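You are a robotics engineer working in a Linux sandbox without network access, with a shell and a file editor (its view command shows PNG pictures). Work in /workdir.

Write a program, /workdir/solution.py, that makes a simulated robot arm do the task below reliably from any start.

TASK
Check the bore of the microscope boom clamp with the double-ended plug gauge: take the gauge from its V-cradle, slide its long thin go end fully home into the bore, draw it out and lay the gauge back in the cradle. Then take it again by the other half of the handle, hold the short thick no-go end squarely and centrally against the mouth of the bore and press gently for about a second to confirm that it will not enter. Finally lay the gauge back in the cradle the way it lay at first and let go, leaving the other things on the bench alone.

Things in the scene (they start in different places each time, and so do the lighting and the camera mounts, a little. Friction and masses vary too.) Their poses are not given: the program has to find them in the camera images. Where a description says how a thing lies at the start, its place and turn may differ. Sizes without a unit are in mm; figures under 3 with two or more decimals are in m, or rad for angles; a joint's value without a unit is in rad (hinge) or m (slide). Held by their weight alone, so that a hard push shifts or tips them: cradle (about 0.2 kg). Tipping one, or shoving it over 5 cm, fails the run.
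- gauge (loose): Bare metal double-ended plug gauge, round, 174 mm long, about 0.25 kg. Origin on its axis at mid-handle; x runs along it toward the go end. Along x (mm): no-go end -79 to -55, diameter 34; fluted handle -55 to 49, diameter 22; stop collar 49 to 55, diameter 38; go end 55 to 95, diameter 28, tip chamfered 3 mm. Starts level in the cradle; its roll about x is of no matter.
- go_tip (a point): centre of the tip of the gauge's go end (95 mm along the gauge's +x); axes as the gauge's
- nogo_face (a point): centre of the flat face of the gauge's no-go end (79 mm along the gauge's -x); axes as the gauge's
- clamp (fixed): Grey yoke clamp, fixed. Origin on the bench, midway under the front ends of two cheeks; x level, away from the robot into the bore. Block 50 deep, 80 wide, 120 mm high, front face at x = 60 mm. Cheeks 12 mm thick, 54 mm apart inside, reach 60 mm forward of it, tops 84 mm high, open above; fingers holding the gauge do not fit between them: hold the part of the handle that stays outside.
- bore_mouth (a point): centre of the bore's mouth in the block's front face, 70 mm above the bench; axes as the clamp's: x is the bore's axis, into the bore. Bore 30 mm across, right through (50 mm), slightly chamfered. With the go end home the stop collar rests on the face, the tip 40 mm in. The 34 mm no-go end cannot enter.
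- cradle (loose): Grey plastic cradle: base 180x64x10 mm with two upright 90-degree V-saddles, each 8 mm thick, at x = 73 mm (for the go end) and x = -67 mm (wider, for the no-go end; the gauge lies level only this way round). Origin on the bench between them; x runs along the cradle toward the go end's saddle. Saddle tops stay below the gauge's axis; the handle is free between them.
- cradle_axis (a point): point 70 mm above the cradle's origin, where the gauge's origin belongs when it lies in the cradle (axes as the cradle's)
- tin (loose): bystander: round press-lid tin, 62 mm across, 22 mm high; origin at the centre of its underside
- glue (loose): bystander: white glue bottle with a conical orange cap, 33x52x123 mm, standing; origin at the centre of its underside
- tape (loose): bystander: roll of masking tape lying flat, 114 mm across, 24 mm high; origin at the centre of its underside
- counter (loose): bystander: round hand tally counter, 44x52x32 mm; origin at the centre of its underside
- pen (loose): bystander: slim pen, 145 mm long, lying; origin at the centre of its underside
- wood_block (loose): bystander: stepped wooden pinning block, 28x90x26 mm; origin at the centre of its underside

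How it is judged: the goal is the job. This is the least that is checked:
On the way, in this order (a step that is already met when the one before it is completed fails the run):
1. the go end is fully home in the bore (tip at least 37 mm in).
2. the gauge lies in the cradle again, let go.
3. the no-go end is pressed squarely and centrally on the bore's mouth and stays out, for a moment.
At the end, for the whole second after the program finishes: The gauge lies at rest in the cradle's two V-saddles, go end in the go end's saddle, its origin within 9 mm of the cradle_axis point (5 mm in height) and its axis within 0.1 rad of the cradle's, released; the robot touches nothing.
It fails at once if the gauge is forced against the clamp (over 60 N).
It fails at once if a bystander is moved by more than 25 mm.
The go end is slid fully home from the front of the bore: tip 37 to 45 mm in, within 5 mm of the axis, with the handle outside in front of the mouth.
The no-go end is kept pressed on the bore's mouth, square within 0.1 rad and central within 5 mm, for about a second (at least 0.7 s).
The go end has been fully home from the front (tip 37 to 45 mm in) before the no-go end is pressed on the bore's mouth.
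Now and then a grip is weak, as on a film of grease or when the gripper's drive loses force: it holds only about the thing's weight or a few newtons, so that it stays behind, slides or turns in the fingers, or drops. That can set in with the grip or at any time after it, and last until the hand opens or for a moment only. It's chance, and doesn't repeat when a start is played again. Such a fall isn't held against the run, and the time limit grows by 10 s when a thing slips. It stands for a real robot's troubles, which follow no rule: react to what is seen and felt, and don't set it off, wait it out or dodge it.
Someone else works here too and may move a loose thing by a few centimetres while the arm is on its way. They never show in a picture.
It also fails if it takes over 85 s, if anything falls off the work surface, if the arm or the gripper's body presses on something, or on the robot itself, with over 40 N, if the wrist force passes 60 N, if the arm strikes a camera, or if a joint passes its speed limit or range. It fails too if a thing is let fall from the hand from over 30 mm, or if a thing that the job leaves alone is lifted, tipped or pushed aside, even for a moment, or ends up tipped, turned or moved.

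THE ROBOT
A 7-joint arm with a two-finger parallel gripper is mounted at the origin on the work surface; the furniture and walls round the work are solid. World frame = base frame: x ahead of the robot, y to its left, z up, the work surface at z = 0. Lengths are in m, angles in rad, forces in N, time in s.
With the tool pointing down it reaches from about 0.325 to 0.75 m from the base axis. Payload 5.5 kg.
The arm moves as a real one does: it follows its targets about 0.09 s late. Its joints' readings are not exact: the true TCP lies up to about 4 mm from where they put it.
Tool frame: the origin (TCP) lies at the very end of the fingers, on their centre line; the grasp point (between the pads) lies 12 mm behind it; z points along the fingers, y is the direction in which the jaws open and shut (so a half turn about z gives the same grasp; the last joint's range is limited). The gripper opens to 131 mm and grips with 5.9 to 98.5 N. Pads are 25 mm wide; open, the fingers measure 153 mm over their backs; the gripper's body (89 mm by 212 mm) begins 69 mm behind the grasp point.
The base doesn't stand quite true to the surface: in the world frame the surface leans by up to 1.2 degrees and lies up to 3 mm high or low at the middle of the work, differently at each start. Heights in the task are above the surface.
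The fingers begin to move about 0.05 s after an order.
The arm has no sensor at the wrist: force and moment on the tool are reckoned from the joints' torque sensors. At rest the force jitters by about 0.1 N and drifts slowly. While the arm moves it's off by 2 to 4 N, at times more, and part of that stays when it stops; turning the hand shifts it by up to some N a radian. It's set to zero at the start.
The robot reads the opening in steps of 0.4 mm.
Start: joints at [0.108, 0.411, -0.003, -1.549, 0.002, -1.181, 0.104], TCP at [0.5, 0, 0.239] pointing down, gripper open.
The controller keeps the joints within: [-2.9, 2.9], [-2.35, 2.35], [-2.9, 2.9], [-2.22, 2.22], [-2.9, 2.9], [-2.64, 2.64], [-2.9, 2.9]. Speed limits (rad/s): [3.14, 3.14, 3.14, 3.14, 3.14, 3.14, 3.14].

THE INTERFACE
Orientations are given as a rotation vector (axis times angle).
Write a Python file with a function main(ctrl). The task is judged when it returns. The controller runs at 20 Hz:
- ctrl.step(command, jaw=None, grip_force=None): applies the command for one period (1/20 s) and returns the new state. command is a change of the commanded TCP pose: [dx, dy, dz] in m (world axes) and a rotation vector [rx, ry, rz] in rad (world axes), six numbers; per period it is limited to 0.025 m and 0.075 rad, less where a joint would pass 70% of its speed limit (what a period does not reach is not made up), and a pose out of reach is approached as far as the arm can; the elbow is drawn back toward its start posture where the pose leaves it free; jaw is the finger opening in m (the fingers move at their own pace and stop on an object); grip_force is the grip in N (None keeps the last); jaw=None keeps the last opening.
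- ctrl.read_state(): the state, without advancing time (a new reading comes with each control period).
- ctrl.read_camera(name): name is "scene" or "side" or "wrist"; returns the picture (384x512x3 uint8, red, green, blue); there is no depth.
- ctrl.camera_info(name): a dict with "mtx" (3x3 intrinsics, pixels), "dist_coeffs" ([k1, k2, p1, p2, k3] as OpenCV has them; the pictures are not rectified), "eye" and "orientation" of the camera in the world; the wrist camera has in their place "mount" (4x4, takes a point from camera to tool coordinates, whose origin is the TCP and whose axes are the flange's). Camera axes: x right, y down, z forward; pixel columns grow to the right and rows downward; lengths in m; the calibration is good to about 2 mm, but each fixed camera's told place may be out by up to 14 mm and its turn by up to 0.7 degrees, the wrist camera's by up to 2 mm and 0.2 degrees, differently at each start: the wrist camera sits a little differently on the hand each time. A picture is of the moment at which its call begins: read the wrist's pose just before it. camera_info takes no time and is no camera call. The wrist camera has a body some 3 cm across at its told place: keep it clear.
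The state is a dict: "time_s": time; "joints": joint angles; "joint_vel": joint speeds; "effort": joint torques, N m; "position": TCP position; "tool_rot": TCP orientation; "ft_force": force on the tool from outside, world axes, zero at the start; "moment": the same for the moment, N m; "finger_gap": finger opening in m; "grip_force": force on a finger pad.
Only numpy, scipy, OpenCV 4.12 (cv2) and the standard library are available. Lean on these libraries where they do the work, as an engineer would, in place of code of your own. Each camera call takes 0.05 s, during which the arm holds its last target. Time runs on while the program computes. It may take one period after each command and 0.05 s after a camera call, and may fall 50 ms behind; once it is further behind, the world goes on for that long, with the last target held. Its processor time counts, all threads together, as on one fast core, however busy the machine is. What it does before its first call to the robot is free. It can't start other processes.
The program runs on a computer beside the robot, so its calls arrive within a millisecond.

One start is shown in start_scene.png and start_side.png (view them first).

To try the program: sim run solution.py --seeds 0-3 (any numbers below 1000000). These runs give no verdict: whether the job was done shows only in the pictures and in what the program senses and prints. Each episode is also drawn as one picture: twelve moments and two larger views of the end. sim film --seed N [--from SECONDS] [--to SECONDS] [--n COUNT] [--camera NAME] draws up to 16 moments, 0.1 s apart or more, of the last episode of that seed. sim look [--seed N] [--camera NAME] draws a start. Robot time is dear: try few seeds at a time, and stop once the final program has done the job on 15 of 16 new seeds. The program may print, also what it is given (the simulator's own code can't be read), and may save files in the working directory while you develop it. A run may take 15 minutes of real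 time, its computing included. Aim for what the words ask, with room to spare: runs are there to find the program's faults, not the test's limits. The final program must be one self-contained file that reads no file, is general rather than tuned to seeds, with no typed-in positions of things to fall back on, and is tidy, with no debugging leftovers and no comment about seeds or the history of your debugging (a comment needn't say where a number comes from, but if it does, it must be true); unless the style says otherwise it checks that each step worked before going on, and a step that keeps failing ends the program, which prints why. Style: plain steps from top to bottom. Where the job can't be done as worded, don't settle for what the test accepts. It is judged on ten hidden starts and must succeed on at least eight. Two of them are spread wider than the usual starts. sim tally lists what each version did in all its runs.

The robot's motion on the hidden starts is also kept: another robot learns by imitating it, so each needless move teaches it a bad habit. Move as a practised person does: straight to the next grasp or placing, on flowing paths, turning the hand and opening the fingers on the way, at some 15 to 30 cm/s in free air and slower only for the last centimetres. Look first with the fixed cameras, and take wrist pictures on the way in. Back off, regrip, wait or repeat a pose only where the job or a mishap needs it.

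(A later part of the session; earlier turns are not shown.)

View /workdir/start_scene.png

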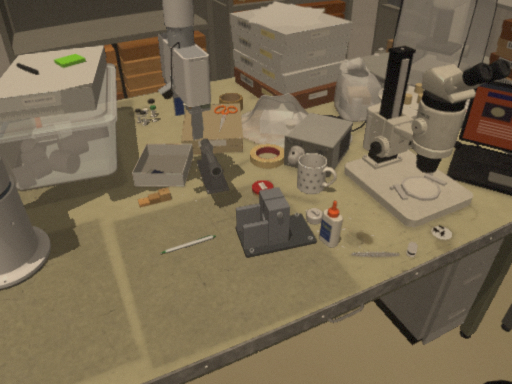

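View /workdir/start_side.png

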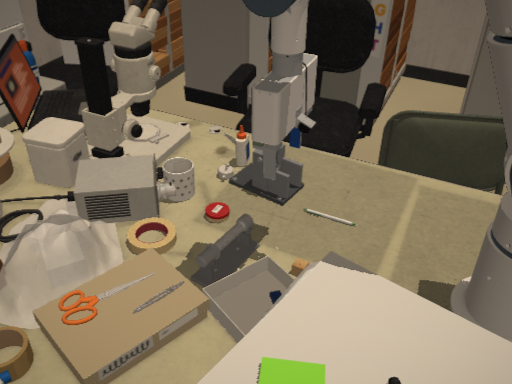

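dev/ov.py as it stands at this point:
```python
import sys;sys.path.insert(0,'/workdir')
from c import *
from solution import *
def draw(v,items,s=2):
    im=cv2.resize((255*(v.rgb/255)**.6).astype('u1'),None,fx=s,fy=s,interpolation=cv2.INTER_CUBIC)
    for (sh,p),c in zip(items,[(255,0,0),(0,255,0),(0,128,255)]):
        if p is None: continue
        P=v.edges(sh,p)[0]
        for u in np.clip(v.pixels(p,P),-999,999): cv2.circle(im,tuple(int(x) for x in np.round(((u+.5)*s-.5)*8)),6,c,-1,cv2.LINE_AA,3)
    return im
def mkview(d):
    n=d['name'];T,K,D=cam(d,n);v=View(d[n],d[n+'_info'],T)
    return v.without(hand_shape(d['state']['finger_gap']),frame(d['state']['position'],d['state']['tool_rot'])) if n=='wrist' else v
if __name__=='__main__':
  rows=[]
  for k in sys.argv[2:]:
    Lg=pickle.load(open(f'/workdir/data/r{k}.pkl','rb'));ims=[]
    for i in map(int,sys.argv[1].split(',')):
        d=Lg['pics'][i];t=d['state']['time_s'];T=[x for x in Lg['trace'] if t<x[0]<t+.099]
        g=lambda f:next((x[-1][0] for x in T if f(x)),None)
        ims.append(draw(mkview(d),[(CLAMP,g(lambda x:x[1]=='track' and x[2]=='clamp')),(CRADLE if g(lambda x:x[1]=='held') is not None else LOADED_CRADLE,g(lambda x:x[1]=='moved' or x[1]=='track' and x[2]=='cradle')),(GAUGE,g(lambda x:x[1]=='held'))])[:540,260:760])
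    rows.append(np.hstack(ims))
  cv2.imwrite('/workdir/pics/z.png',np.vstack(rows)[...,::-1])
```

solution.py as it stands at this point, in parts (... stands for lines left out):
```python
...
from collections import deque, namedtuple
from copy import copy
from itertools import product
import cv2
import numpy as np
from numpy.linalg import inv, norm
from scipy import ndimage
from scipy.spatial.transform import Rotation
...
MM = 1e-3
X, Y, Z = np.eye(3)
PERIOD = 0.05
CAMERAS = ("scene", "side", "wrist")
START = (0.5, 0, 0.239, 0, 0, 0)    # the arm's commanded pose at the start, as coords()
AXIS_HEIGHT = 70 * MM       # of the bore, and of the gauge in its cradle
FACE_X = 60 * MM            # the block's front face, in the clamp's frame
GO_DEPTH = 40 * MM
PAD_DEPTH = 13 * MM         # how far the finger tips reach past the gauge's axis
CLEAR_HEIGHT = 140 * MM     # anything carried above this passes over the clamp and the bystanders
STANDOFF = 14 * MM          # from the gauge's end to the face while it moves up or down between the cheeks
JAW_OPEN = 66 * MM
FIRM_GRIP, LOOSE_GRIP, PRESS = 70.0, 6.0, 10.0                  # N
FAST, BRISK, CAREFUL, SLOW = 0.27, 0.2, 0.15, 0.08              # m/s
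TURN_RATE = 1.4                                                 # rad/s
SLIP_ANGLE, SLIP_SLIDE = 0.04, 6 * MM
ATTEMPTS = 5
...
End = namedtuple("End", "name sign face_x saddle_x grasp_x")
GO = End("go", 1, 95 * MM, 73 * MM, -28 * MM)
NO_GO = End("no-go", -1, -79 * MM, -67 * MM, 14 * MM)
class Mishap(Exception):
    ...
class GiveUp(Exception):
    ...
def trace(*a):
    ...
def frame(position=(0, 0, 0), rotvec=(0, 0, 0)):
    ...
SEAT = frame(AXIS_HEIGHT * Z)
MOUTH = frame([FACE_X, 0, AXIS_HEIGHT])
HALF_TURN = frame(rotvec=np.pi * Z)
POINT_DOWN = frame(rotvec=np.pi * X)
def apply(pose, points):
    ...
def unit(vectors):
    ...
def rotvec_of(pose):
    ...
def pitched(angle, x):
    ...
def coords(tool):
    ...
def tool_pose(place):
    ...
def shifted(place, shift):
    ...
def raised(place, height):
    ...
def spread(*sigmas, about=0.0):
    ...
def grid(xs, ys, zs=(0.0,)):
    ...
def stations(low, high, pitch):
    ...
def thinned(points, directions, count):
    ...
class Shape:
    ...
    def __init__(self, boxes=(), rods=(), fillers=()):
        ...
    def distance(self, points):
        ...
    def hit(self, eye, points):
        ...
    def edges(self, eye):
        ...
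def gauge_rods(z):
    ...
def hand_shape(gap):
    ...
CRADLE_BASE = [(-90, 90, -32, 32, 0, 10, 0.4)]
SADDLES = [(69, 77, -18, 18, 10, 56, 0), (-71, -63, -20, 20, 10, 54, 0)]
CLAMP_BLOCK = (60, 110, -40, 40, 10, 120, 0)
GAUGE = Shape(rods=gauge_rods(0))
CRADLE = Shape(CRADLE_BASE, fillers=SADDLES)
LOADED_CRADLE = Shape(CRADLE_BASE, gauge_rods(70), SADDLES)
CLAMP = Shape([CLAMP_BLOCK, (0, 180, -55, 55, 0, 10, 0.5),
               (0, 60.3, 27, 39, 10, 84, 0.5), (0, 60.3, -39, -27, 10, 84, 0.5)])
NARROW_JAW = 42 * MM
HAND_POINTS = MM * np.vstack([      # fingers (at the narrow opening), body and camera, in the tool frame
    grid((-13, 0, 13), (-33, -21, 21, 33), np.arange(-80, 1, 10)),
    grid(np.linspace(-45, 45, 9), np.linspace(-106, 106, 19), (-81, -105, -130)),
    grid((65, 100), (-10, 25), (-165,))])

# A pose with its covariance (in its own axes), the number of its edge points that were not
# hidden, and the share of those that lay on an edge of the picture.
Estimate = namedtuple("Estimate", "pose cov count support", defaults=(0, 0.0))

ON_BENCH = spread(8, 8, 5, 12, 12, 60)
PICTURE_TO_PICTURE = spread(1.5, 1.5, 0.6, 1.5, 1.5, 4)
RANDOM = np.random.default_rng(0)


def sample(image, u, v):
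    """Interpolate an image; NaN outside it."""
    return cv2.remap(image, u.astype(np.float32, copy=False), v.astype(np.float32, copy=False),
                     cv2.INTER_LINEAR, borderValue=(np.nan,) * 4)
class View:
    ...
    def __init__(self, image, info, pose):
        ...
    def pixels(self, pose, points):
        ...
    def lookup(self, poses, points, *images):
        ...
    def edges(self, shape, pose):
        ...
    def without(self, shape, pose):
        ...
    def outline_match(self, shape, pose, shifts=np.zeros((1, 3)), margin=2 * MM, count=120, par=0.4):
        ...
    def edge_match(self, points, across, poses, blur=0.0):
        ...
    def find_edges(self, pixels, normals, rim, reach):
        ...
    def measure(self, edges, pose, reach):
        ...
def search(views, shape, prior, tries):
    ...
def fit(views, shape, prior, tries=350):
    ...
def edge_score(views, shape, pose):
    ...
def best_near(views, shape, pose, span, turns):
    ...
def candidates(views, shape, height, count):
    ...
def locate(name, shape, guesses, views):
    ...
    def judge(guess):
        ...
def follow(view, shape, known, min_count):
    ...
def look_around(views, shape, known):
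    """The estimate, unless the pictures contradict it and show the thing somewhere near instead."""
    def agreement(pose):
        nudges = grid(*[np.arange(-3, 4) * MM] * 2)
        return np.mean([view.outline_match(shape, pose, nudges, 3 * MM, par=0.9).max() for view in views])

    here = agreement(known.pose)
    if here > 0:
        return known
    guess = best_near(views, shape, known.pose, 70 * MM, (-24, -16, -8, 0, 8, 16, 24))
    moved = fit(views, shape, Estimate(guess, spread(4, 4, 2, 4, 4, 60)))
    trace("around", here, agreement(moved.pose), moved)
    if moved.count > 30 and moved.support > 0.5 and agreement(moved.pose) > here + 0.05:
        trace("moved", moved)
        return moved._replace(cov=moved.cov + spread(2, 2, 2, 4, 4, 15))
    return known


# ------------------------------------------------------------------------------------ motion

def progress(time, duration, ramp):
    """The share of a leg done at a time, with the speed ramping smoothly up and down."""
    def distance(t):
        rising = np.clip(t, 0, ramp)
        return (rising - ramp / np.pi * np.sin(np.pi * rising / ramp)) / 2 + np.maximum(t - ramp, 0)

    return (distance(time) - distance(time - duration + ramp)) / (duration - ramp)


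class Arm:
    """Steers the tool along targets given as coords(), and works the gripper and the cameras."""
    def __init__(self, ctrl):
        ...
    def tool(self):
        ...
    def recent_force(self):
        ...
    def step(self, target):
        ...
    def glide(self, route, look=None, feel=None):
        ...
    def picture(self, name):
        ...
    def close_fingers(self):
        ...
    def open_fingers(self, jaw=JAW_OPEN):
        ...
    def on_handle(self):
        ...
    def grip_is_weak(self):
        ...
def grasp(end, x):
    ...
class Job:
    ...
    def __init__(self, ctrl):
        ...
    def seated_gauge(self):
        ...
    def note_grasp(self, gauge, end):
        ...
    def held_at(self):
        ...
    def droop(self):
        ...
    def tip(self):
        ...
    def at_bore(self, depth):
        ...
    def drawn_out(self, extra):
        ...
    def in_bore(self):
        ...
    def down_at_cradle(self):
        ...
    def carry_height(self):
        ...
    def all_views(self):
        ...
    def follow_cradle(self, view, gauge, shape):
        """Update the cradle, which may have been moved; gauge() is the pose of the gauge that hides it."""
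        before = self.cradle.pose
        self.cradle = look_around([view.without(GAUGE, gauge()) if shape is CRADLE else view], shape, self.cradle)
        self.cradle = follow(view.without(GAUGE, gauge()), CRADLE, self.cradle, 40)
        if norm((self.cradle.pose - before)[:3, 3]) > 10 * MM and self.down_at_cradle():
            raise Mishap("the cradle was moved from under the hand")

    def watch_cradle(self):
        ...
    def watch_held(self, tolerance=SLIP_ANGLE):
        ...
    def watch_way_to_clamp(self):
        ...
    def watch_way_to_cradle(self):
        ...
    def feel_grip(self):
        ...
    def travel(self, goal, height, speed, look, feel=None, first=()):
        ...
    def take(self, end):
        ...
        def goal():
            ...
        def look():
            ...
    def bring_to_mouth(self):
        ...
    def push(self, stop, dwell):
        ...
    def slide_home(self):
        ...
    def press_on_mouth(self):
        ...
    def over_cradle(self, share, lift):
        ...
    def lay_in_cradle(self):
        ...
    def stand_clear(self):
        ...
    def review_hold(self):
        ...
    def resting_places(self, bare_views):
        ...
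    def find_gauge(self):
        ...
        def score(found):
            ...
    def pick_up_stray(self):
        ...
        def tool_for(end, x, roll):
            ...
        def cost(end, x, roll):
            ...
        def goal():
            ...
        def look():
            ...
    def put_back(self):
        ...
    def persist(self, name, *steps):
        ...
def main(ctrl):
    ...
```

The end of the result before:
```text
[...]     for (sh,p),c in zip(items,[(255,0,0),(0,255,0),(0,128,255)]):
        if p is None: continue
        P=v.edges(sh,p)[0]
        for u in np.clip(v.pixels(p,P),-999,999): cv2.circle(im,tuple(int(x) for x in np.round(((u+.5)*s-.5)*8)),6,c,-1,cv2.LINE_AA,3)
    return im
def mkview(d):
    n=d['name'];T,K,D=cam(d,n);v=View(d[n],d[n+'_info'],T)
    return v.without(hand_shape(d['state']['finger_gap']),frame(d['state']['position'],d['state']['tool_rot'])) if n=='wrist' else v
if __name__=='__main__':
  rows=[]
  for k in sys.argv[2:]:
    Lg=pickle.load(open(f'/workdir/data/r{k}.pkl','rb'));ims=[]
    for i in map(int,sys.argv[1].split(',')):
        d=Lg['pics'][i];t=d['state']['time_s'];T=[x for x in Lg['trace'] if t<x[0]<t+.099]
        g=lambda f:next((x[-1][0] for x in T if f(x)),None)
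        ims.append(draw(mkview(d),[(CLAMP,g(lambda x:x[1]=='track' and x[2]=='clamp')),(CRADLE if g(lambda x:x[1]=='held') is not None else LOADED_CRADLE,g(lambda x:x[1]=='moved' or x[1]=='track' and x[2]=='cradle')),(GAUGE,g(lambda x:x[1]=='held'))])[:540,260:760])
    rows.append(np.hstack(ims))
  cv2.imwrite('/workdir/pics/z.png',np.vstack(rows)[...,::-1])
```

```bash
cd /workdir/dev; cat > e6.py <<'E'
from ov import *
Lg=pickle.load(open(f'/workdir/data/r{sys.argv[1]}.pkl','rb'))
for i,d in enumerate(Lg['pics']): print(i,d['name'],round(d['state']['time_s'],2),end='; ')
ims=[]
for i in map(int,sys.argv[2].split(',')):
    d=Lg['pics'][i];t=d['state']['time_s'];T=[x for x in Lg['trace'] if t<x[0]<t+.099]
    g=lambda f:next((x[-1][0] for x in T if f(x)),None)
    ims.append(draw(mkview(d),[(CRADLE,g(lambda x:x[1]=='track' and x[2]=='cradle'))])[:560])
cv2.imwrite('/workdir/pics/z.png',np.vstack([np.hstack(ims[i:i+2]) for i in range(0,len(ims),2)])[...,::-1])
E
python3 e6.py 26 10,11,12,13,14,15; cat e5.py
```

View /workdir/pics/z.png

```text
0 scene 0.0; 1 side 0.05; 2 wrist 0.1; 3 wrist 2.37; 4 wrist 2.92; 5 wrist 3.57; 6 wrist 4.32; 7 wrist 5.87; 8 wrist 6.42; 9 wrist 9.32; 10 wrist 9.82; 11 wrist 11.32; 12 wrist 11.82; 13 wrist 13.37; 14 wrist 15.72; 15 wrist 16.07; 16 wrist 16.72; 17 wrist 17.47; 18 wrist 18.82; 19 wrist 19.32; 20 wrist 21.42; 21 wrist 22.02; 22 wrist 22.57; 23 wrist 23.87; 24 wrist 24.37; 25 wrist 26.07; 26 scene 26.92; 27 side 26.97; 28 wrist 27.02; 29 wrist 28.76; 30 wrist 29.26; 31 wrist 31.86; 32 wrist 32.01; 33 wrist 32.66; 34 wrist 34.36; # look_around on recorded pictures: false jumps from the true pose, and recovery from a displaced belief
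from ov import *
import solution as so
np.set_printoptions(precision=2,suppress=True,linewidth=220)
rng=np.random.default_rng(1)
for k in sys.argv[1:]:
    Lg=pickle.load(open(f'/workdir/data/r{k}.pkl','rb'));held=None;out=[];good=None
    for d in Lg['pics'][3:]:
        t=d['state']['time_s']
        if d['name']!='wrist' or t>(11 if k=='24' else 99): continue
        T=[x for x in Lg['trace'] if t<x[0]<t+.11];c=[x[3] for x in T if x[1]=='track' and x[2]=='cradle']
        held=next((x[3] for x in T if x[1]=='held'),held)
        if not c: continue
        if c[0][3]>.8 and c[0][2]>60 and not(k=='24' and t>10): good=Estimate(*c[0])
        if good is None: continue
        v=mkview(d);tool=frame(d['state']['position'],d['state']['tool_rot']);carry=d['state']['finger_gap']<.03
        if carry and held is None: continue
        if carry and not any(x[1]=='held' for x in T) and not any(x[1]=='down' and t<x[0]<t+1.5 for x in Lg['trace']): continue
        if carry: v=v.without(GAUGE,tool@held)
        sh=CRADLE if carry else LOADED_CRADLE
        err=lambda e:int(norm((e.pose-good.pose)[:3,3])*1e3)
        r=[err(look_around([v],sh,good))]
        for a in (0,np.pi,1,4.5):
            r.append(err(look_around([v],sh,good._replace(pose=good.pose@frame(.035*np.array([np.cos(a),np.sin(a),0]),rng.uniform(-.2,.2)*(a not in(0,np.pi))*Z)))))
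        out.append(('C' if carry else 'L')+'%d:'%(tool[2,3]*1e3)+','.join(map(str,r)))
    print(k,*out)
```

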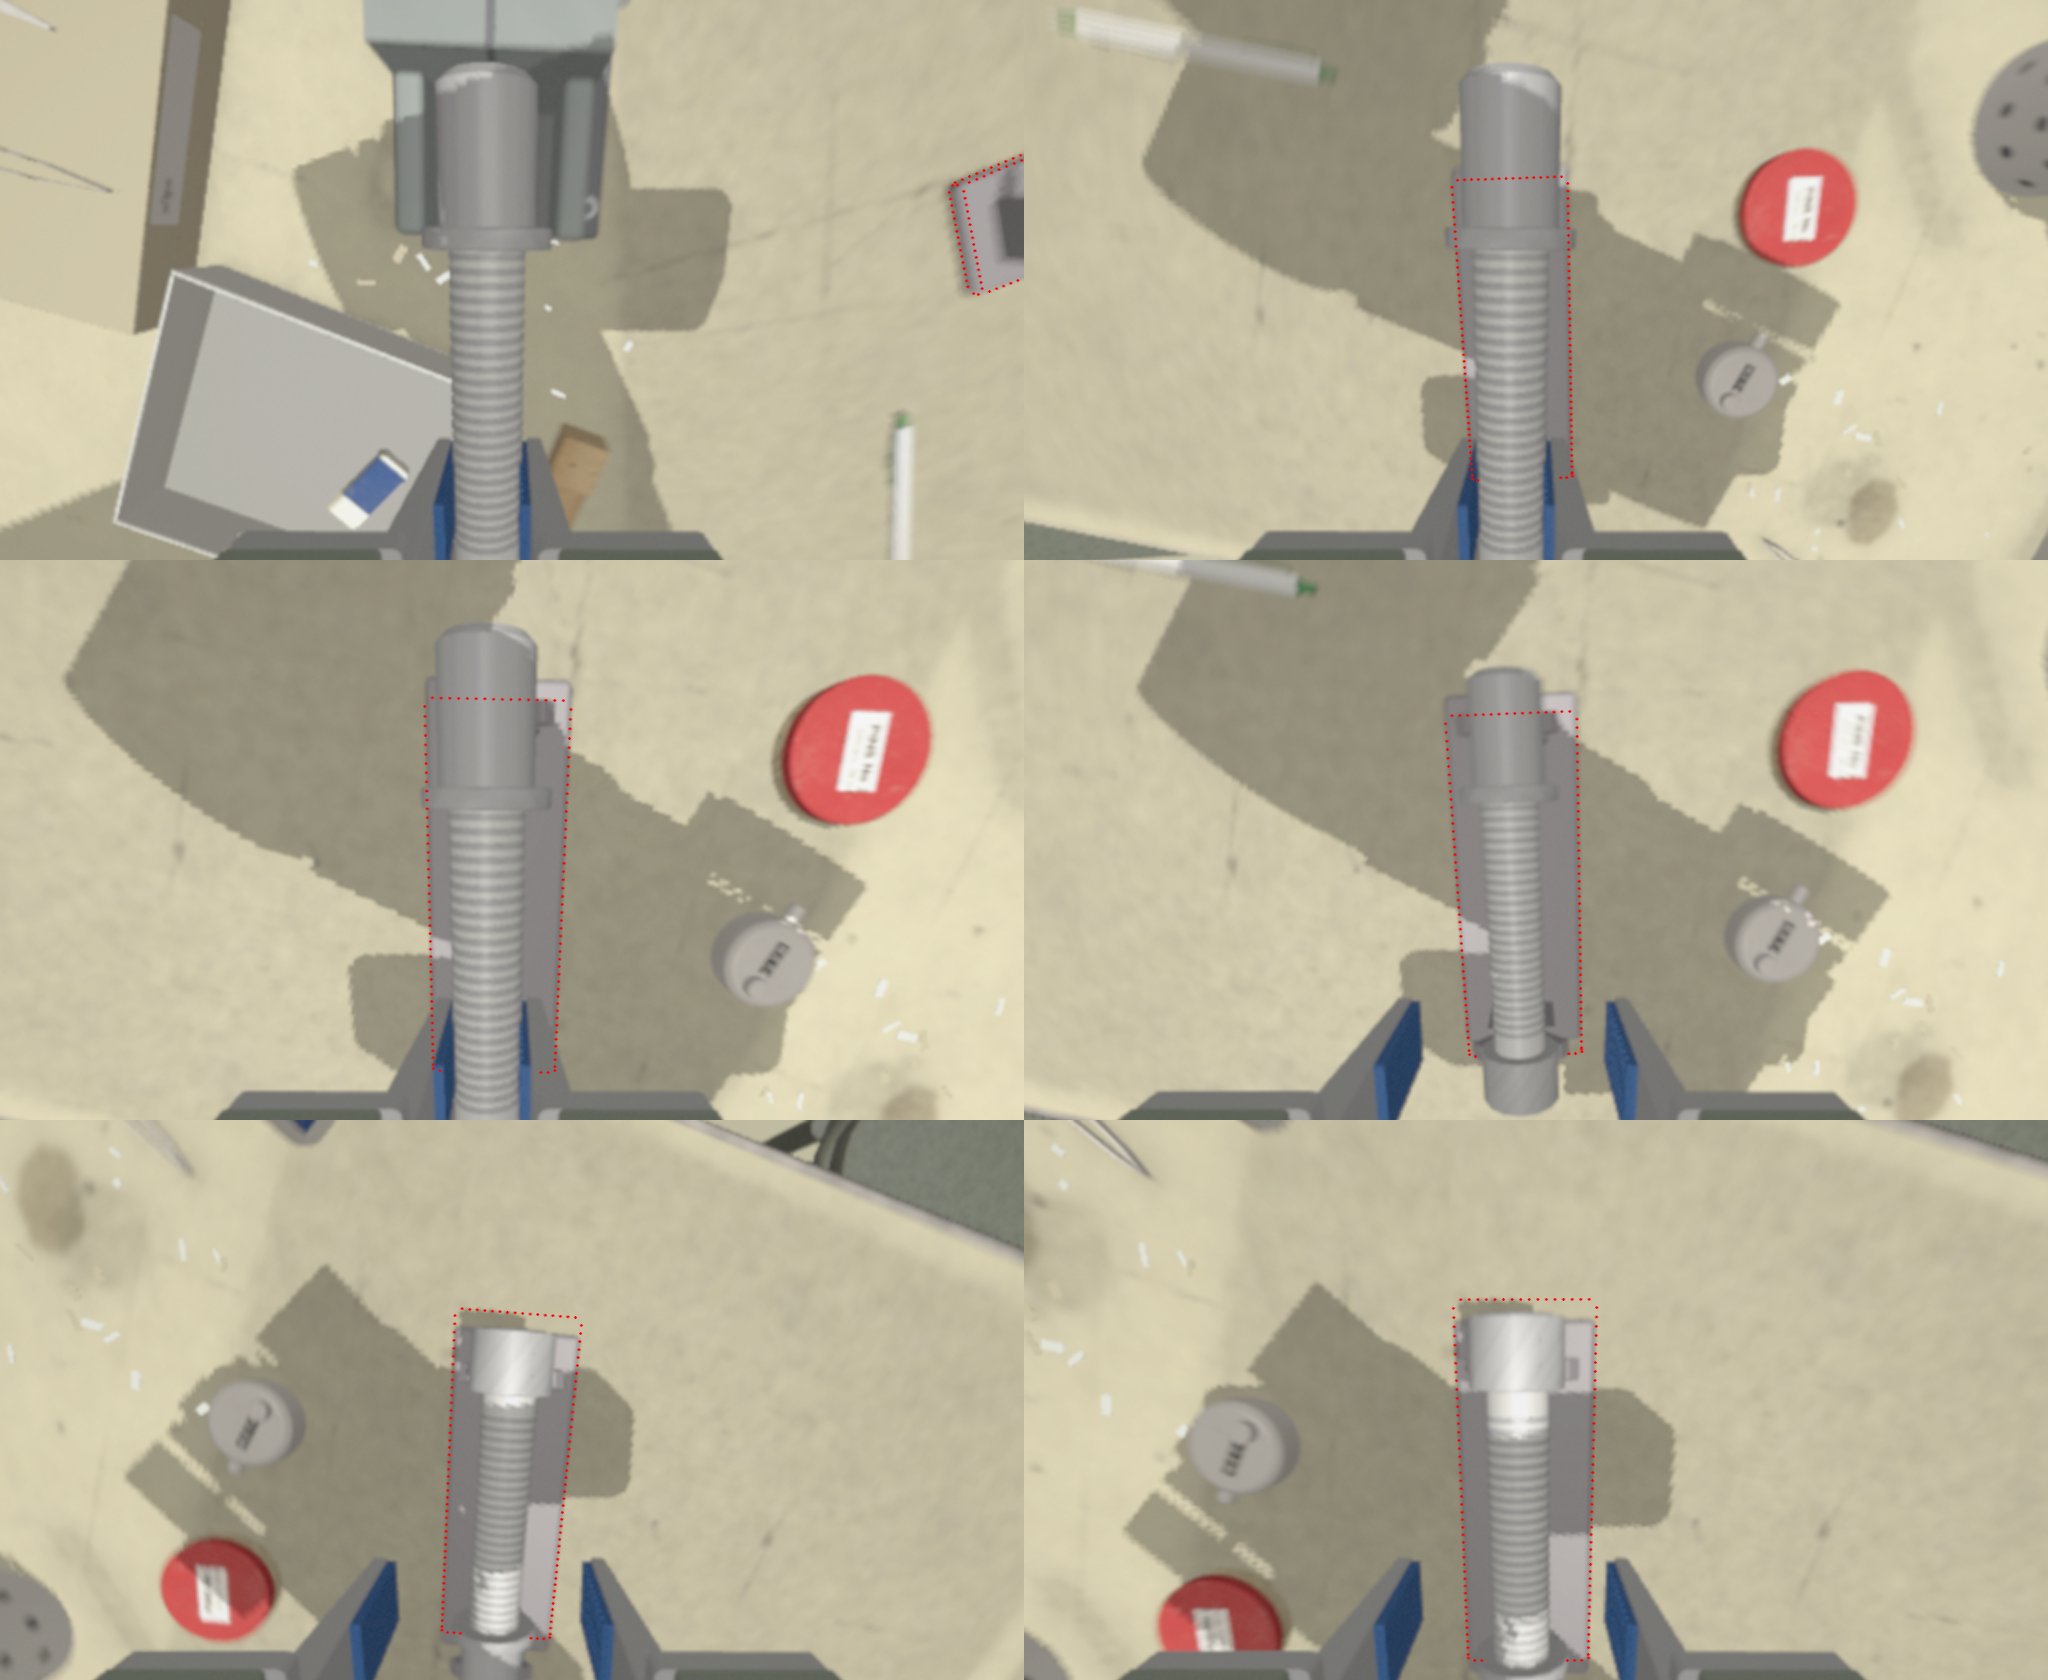

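```bash
cd /workdir && python3 - <<'E'
s=open('solution.py').read()
old=s[s.index("    trace(\"around\""):s.index("# ------------------------------------------------------------------------------------ motion")]
new='''    trace("around", here, agreement(moved.pose), moved)
    jump = norm(apply(moved.pose, shape.points) - apply(known.pose, shape.points), axis=1).max()
    if jump > JUMP and moved.count > 30 and moved.support > 0.5 and agreement(moved.pose) > here + 0.05:
        trace("moved", moved)
        return moved._replace(cov=moved.cov + spread(4, 4, 2, 4, 4, 25))
    return known


def look_along(view, shape, known):
    """The estimate, slid along its x if the ends show elsewhere: a fit to the long sides cannot tell."""
    slides = np.arange(-50, 51) * MM
    scores = view.outline_match(shape, known.pose, np.outer(slides, known.pose[:3, 0]), count=240, par=0.6)
    best = (scores - 0.1 * np.abs(slides)).argmax()
    if scores[best] < max(0.04, scores[np.abs(slides) < 2.5 * MM].max() + 0.012):
        return known
    trace("slid", slides[best])
    return Estimate(known.pose @ frame(slides[best] * X), known.cov + spread(2, 1, 0, 0, 0, 5))


'''
s=s.replace(old,new)
s=s.replace("RANDOM = np","JUMP = 16 * MM      # a smaller change may be only the error of a glimpse at the picture's border\nRANDOM = np")
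old=s[s.index("        self.cradle = follow(view.without(GAUGE, gauge()), CRADLE, self.cradle, 40)"):s.index("        if norm((self.cradle.pose - before)")]
new='''        if norm((self.cradle.pose - self.arm.tool)[:2, 3]) < 120 * MM:
            view = view.without(GAUGE, gauge())
            self.cradle = follow(view, CRADLE, look_along(view, CRADLE, self.cradle), 40)
'''
s=s.replace(old,new)
open('solution.py','w').write(s)
E
cd dev; cat > e7.py <<'E'
from ov import *
import solution as so, time
from types import SimpleNamespace as NS
rng=np.random.default_rng(1);ALL=[]
for k in sys.argv[1:]:
    Lg=pickle.load(open(f'/workdir/data/r{k}.pkl','rb'));held=None;out=[];good=None
    for d in Lg['pics'][3:]:
        t=d['state']['time_s']
        if d['name']!='wrist': continue
        T=[x for x in Lg['trace'] if t<x[0]<t+.11];c=[x[3] for x in T if x[1]=='track' and x[2]=='cradle']
        held=next((x[3] for x in T if x[1] in('held',)),held)
        if not c: continue
        if c[0][3]>.8 and c[0][2]>60 and not(k=='26' and 9<t<26): good=Estimate(*c[0])
        if good is None: continue
        v=mkview(d);tool=frame(d['state']['position'],d['state']['tool_rot']);carry=d['state']['finger_gap']<.03
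        if carry and held is None: continue
        if carry and not any(x[1]=='held' for x in T) and not any(x[1]=='down' and t<x[0]<t+1.5 for x in Lg['trace']): continue
        def run(p):
            j=Job.__new__(Job);j.arm=NS(tool=tool);j.cradle=good._replace(pose=p);j.offset=0
            try: j.follow_cradle(v,(lambda:tool@held) if carry else j.seated_gauge,CRADLE if carry else LOADED_CRADLE)
            except Mishap: pass
            return int(norm((j.cradle.pose-good.pose)[:3,3])*1e3)
        r=[run(good.pose@frame(np.array(s)*MM,y*Z)) for s,y in [((0,0,0),0),((8,0,0),0),((-8,0,0),0),((35,0,0),0),((-35,0,0),0),((20,28,0),.15),((-10,-30,0),-.1),((0,12,0),0)]]
        near=norm((good.pose-tool)[:2,3])<.12
        if near: ALL.append([carry]+r)
        out.append(('C' if carry else 'L')+('n' if near else 'f')+'%d:'%(tool[2,3]*1e3)+','.join(map(str,r)))
    print(k,*out)
A=np.array(ALL)
for c in (0,1): print(c,(A[:,0]==c).sum(),(A[A[:,0]==c,1:]<5).mean(0).round(2))
E
python3 e7.py 2 3 6 7 11 12 13 14 21 22 23 24 25 26
```

```text
2 Ln147:0,0,0,0,0,0,0,11 Ln56:0,0,0,0,0,0,0,12 Ln50:0,0,0,0,0,0,0,11 Ln59:0,0,0,0,0,0,0,12 Cf60:0,8,8,1,1,1,1,11 Cf136:0,7,7,1,1,1,1,11 Cn144:1,2,2,2,2,2,2,11 Cn62:0,0,0,0,0,0,0,12 Ln108:0,0,0,0,0,0,0,12 Ln113:0,0,0,0,0,0,0,11 Ln56:0,0,0,0,0,0,0,12 Cf54:0,8,8,1,1,0,1,12 Cf135:0,7,7,0,0,0,0,12 Cn141:0,0,0,0,0,1,1,11 Cn62:0,0,0,0,0,0,0,11 Ln139:0,0,0,0,0,0,0,11
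3 Ln147:0,0,0,0,0,0,0,11 Ln56:0,0,0,0,0,0,0,12 Cf57:0,7,7,0,0,0,0,12 Cf134:0,8,8,1,1,1,1,12 Cn143:0,8,3,4,3,2,31,12 Cn61:0,0,0,0,0,0,0,11 Ln106:0,0,0,0,0,0,0,12 Ln112:0,0,0,0,0,0,0,12 Ln56:0,0,0,0,0,0,0,11 Cf52:0,8,8,1,1,1,1,11 Cf134:0,7,7,2,2,2,2,11 Cn140:1,1,1,1,1,1,1,11 Cn59:0,0,0,0,0,0,0,11 Ln139:0,0,0,0,0,0,0,11
6 Ln149:0,0,0,0,0,0,0,11 Ln65:0,0,0,0,0,0,0,11 Cf67:0,8,8,1,1,1,2,12 Cf135:0,7,8,2,2,2,2,12 Cn143:1,2,2,2,2,2,2,12 Cn68:0,0,0,0,0,0,0,11 Ln107:0,0,0,0,0,0,0,11 Ln114:0,0,0,0,0,0,0,12 Ln63:0,0,0,0,0,0,0,11 Cn63:0,0,0,0,0,0,0,11 Ln57:0,0,0,0,0,0,0,12 Cf62:0,8,8,2,2,2,2,11 Cf135:0,8,8,0,0,0,0,12 Cn144:1,2,2,2,2,2,2,12 Cn72:0,0,0,0,0,0,0,11 Ln139:0,0,0,0,0,0,0,11
7 Ln146:0,0,0,0,0,0,0,12 Ln57:0,0,0,0,0,0,0,11 Cf64:0,8,8,4,4,4,4,11 Cf138:0,7,7,3,3,3,3,11 Cn145:0,8,2,2,2,2,2,2 Cn65:0,0,0,0,0,0,0,12 Ln104:0,0,0,0,0,0,0,12 Ln112:0,0,0,0,0,0,0,12 Ln61:0,0,0,0,0,0,0,12 Cf59:0,7,7,1,2,2,2,12 Cf132:0,7,7,3,3,3,3,12 Cn143:2,2,2,2,2,2,2,12 Cn65:0,0,0,0,0,0,0,12 Ln139:0,0,0,0,0,0,0,12
11 Ln147:0,0,0,0,0,0,0,11 Ln57:0,0,0,0,0,0,0,12 Cf56:0,7,7,2,2,2,31,11 Cf134:0,7,7,4,4,4,4,4 Cn140:0,1,1,1,1,1,1,11 Cn59:0,0,0,0,0,0,0,12 Ln109:0,0,0,0,0,0,0,11 Ln116:0,0,0,0,0,0,0,12 Ln62:0,0,0,0,0,0,0,11 Cf49:0,7,7,4,4,4,4,12 Cf132:0,8,8,1,2,1,2,12 Cn138:1,8,4,4,6,6,6,12 Cn58:6,6,6,6,6,6,6,12 Ln139:2,1,0,1,1,1,1,11
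12 Ln150:0,0,0,0,0,0,0,11 Ln58:0,0,0,0,0,0,0,12 Cf63:0,7,7,34,34,34,31,11 Cf138:0,7,7,3,3,4,2,11 Cn145:1,1,1,0,1,1,1,12 Cn65:0,0,0,0,0,0,0,12 Ln104:0,0,0,0,0,0,0,12 Ln111:0,0,0,0,0,0,0,12 Ln60:0,0,0,0,0,0,0,12 Cf58:0,7,7,34,34,34,31,12 Cf132:0,7,7,4,4,5,4,12 Cn141:0,1,0,1,0,1,0,12 Cn66:0,0,0,0,0,0,0,12 Ln139:0,0,0,0,0,0,0,12
13 Ln148:0,0,0,0,0,0,0,12 Ln61:0,0,0,0,0,0,0,19 Cf64:0,7,7,35,34,34,31,11 Cf132:0,7,7,6,6,6,7,6 Cn142:0,0,0,0,0,0,0,11 Cn66:0,0,0,0,0,0,0,11 Ln106:0,0,0,0,0,0,0,12 Ln113:0,0,0,0,0,0,0,12 Ln60:0,0,0,0,0,0,0,12 Cf58:0,8,8,35,35,34,31,12 Cf132:0,8,8,5,4,4,5,4 Cn141:0,0,0,0,0,0,0,12 Cn64:0,0,0,0,0,0,0,12 Ln52:0,0,0,0,0,0,0,12 Cf59:0,8,8,34,34,34,31,12 Cf133:0,8,8,0,0,0,0,11 Cn142:0,0,0,0,0,0,0,11 Cn65:0,0,0,0,0,0,0,11 Ln139:0,0,0,0,0,0,0,11
14 Ln145:0,0,0,0,0,0,0,12 Ln61:0,0,0,0,0,0,0,11 Ln43:0,0,0,0,0,0,0,12 Cf58:0,7,7,35,35,34,31,11 Cf135:0,7,7,35,35,34,31,11 Cn143:0,0,0,0,0,0,0,11 Cn63:0,0,0,0,0,0,0,11 Ln107:0,0,0,0,0,0,0,12 Ln115:0,0,0,0,0,0,0,18 Ln60:0,0,0,0,0,0,0,12 Cf53:0,8,8,35,35,34,31,11 Cf135:0,8,8,35,35,34,31,11 Cn139:0,0,0,0,0,0,0,12 Cn65:0,0,0,0,0,0,0,11 Ln139:0,0,0,0,0,0,0,12
21 Ln153:0,0,0,0,0,0,0,12 Ln68:0,0,0,0,0,0,0,11 Cf133:0,8,8,0,0,0,0,11 Cn141:0,0,1,2,0,2,2,11 Cn68:1,2,2,2,2,2,2,11 Ln111:0,0,0,0,0,0,0,11 Ln115:0,0,0,0,0,0,0,12 Ln63:0,0,0,0,0,0,0,11 Cf69:0,8,8,35,2,34,31,12 Cf135:0,8,8,1,1,2,2,12 Cn143:0,0,0,0,0,0,0,12 Cn67:0,0,0,0,0,0,0,12 Ln108:0,0,0,0,0,0,0,12 Ln113:0,0,0,0,0,0,0,12 Ln64:0,0,0,0,0,0,0,12 Cf64:0,8,7,35,35,4,4,12 Cf136:0,8,7,1,0,0,1,11 Cn142:0,3,3,3,3,3,3,11 Cn70:0,0,0,0,0,0,0,12 Ln139:0,0,0,0,0,0,0,12
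22 Ln148:0,0,0,1,1,1,1,12 Ln60:0,0,0,0,0,0,0,12 Cf133:0,7,7,1,2,2,2,11 Cn145:1,8,5,5,5,4,4,5 Cn65:0,0,0,0,0,0,0,12 Cn61:0,0,0,0,0,0,0,11 Ln55:0,0,0,0,0,0,0,12 Cf60:0,7,7,5,5,4,5,11 Cf136:0,7,7,2,3,2,2,12 Cn143:0,8,7,5,5,3,5,5 Cn62:0,0,0,0,0,0,0,12 Ln106:0,0,0,0,0,0,0,12 Ln114:0,0,0,0,0,0,0,12 Ln61:0,0,0,0,0,0,0,12 Cf55:0,8,8,3,3,3,3,12 Cf136:0,8,8,3,3,3,3,11 Cn140:3,3,3,3,3,3,3,11 Cn65:0,0,0,0,0,0,0,11 Ln139:0,0,0,0,0,0,0,12
23 Ln146:0,0,0,0,0,0,0,12 Ln63:0,0,0,0,0,0,0,11 Cf64:0,7,7,3,34,34,3,11 Cf133:0,7,7,4,4,4,3,11 Cn142:0,0,0,0,0,1,1,11 Cn68:0,0,0,0,0,0,0,12 Ln109:0,0,0,0,0,0,0,11 Ln117:0,0,0,0,0,0,0,11 Ln63:0,0,0,0,0,0,0,12 Cf60:0,7,7,3,2,2,3,12 Cf134:0,7,7,4,4,4,4,12 Cn141:0,0,0,0,0,0,0,12 Ln219:0,0,0,1,1,1,1,11
24 Ln148:0,0,0,0,0,0,0,12 Ln80:0,0,0,0,0,0,0,11 Cf60:0,7,7,6,6,6,6,6 Cf136:0,7,7,1,1,1,1,12 Cn143:4,9,9,5,35,8,5,4 Cn79:0,0,0,0,0,0,0,12 Ln106:0,0,0,0,0,0,0,12 Ln113:0,0,0,0,0,0,0,12 Ln72:0,0,0,0,0,0,0,12 Cf56:0,7,7,2,2,2,2,11 Cf136:0,8,8,2,3,3,2,12 Cn142:2,2,2,2,2,2,2,12 Cn79:2,2,2,2,2,2,2,12 Ln139:0,0,0,1,0,0,1,11
25 Ln151:0,0,0,0,0,0,0,12 Ln80:0,0,0,0,0,0,0,11 Cf66:0,8,8,34,34,34,31,11 Cf133:0,8,8,4,4,4,31,5 Cn140:0,0,0,0,0,0,0,11 Cn84:0,0,0,0,0,0,0,11 Ln108:0,0,0,0,0,0,0,11 Ln114:0,0,0,0,0,0,0,12 Ln80:0,0,0,0,0,0,0,11 Cf60:0,7,7,35,35,34,31,12 Cf133:0,7,7,1,1,1,1,12 Cn141:0,0,0,0,0,0,0,11 Cn83:0,0,0,0,0,0,0,11 Ln139:0,0,0,0,0,0,0,11
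26 Ln143:0,0,0,0,0,0,0,11 Ln75:0,0,0,0,0,0,0,11 Cf56:0,8,8,34,34,34,31,12 Cf133:0,8,8,34,34,34,31,12 Cn142:1,1,1,1,1,3,2,12 Cn81:0,0,0,0,0,0,0,12 Ln106:1,2,1,2,2,2,2,1 Ln113:1,1,1,1,2,2,2,12 Ln80:0,0,2,0,2,0,2,12 Cf52:0,8,8,34,34,34,31,12 Cf134:0,8,8,9,34,34,31,12 Cn141:3,8,8,3,3,3,3,12 Cn81:2,8,8,35,2,2,2,12 Ln139:0,0,0,0,0,0,0,12 Cn144:0,0,0,0,1,1,1,12 Cn145:0,0,0,0,2,2,2,12 Cn83:1,1,1,1,1,1,1,12 Ln138:0,0,0,0,0,0,0,12
0 94 [1.   1.   1.   1.   1.   1.   1.   0.01]
1 66 [0.98 0.86 0.91 0.92 0.92 0.95 0.92 0.03]
```

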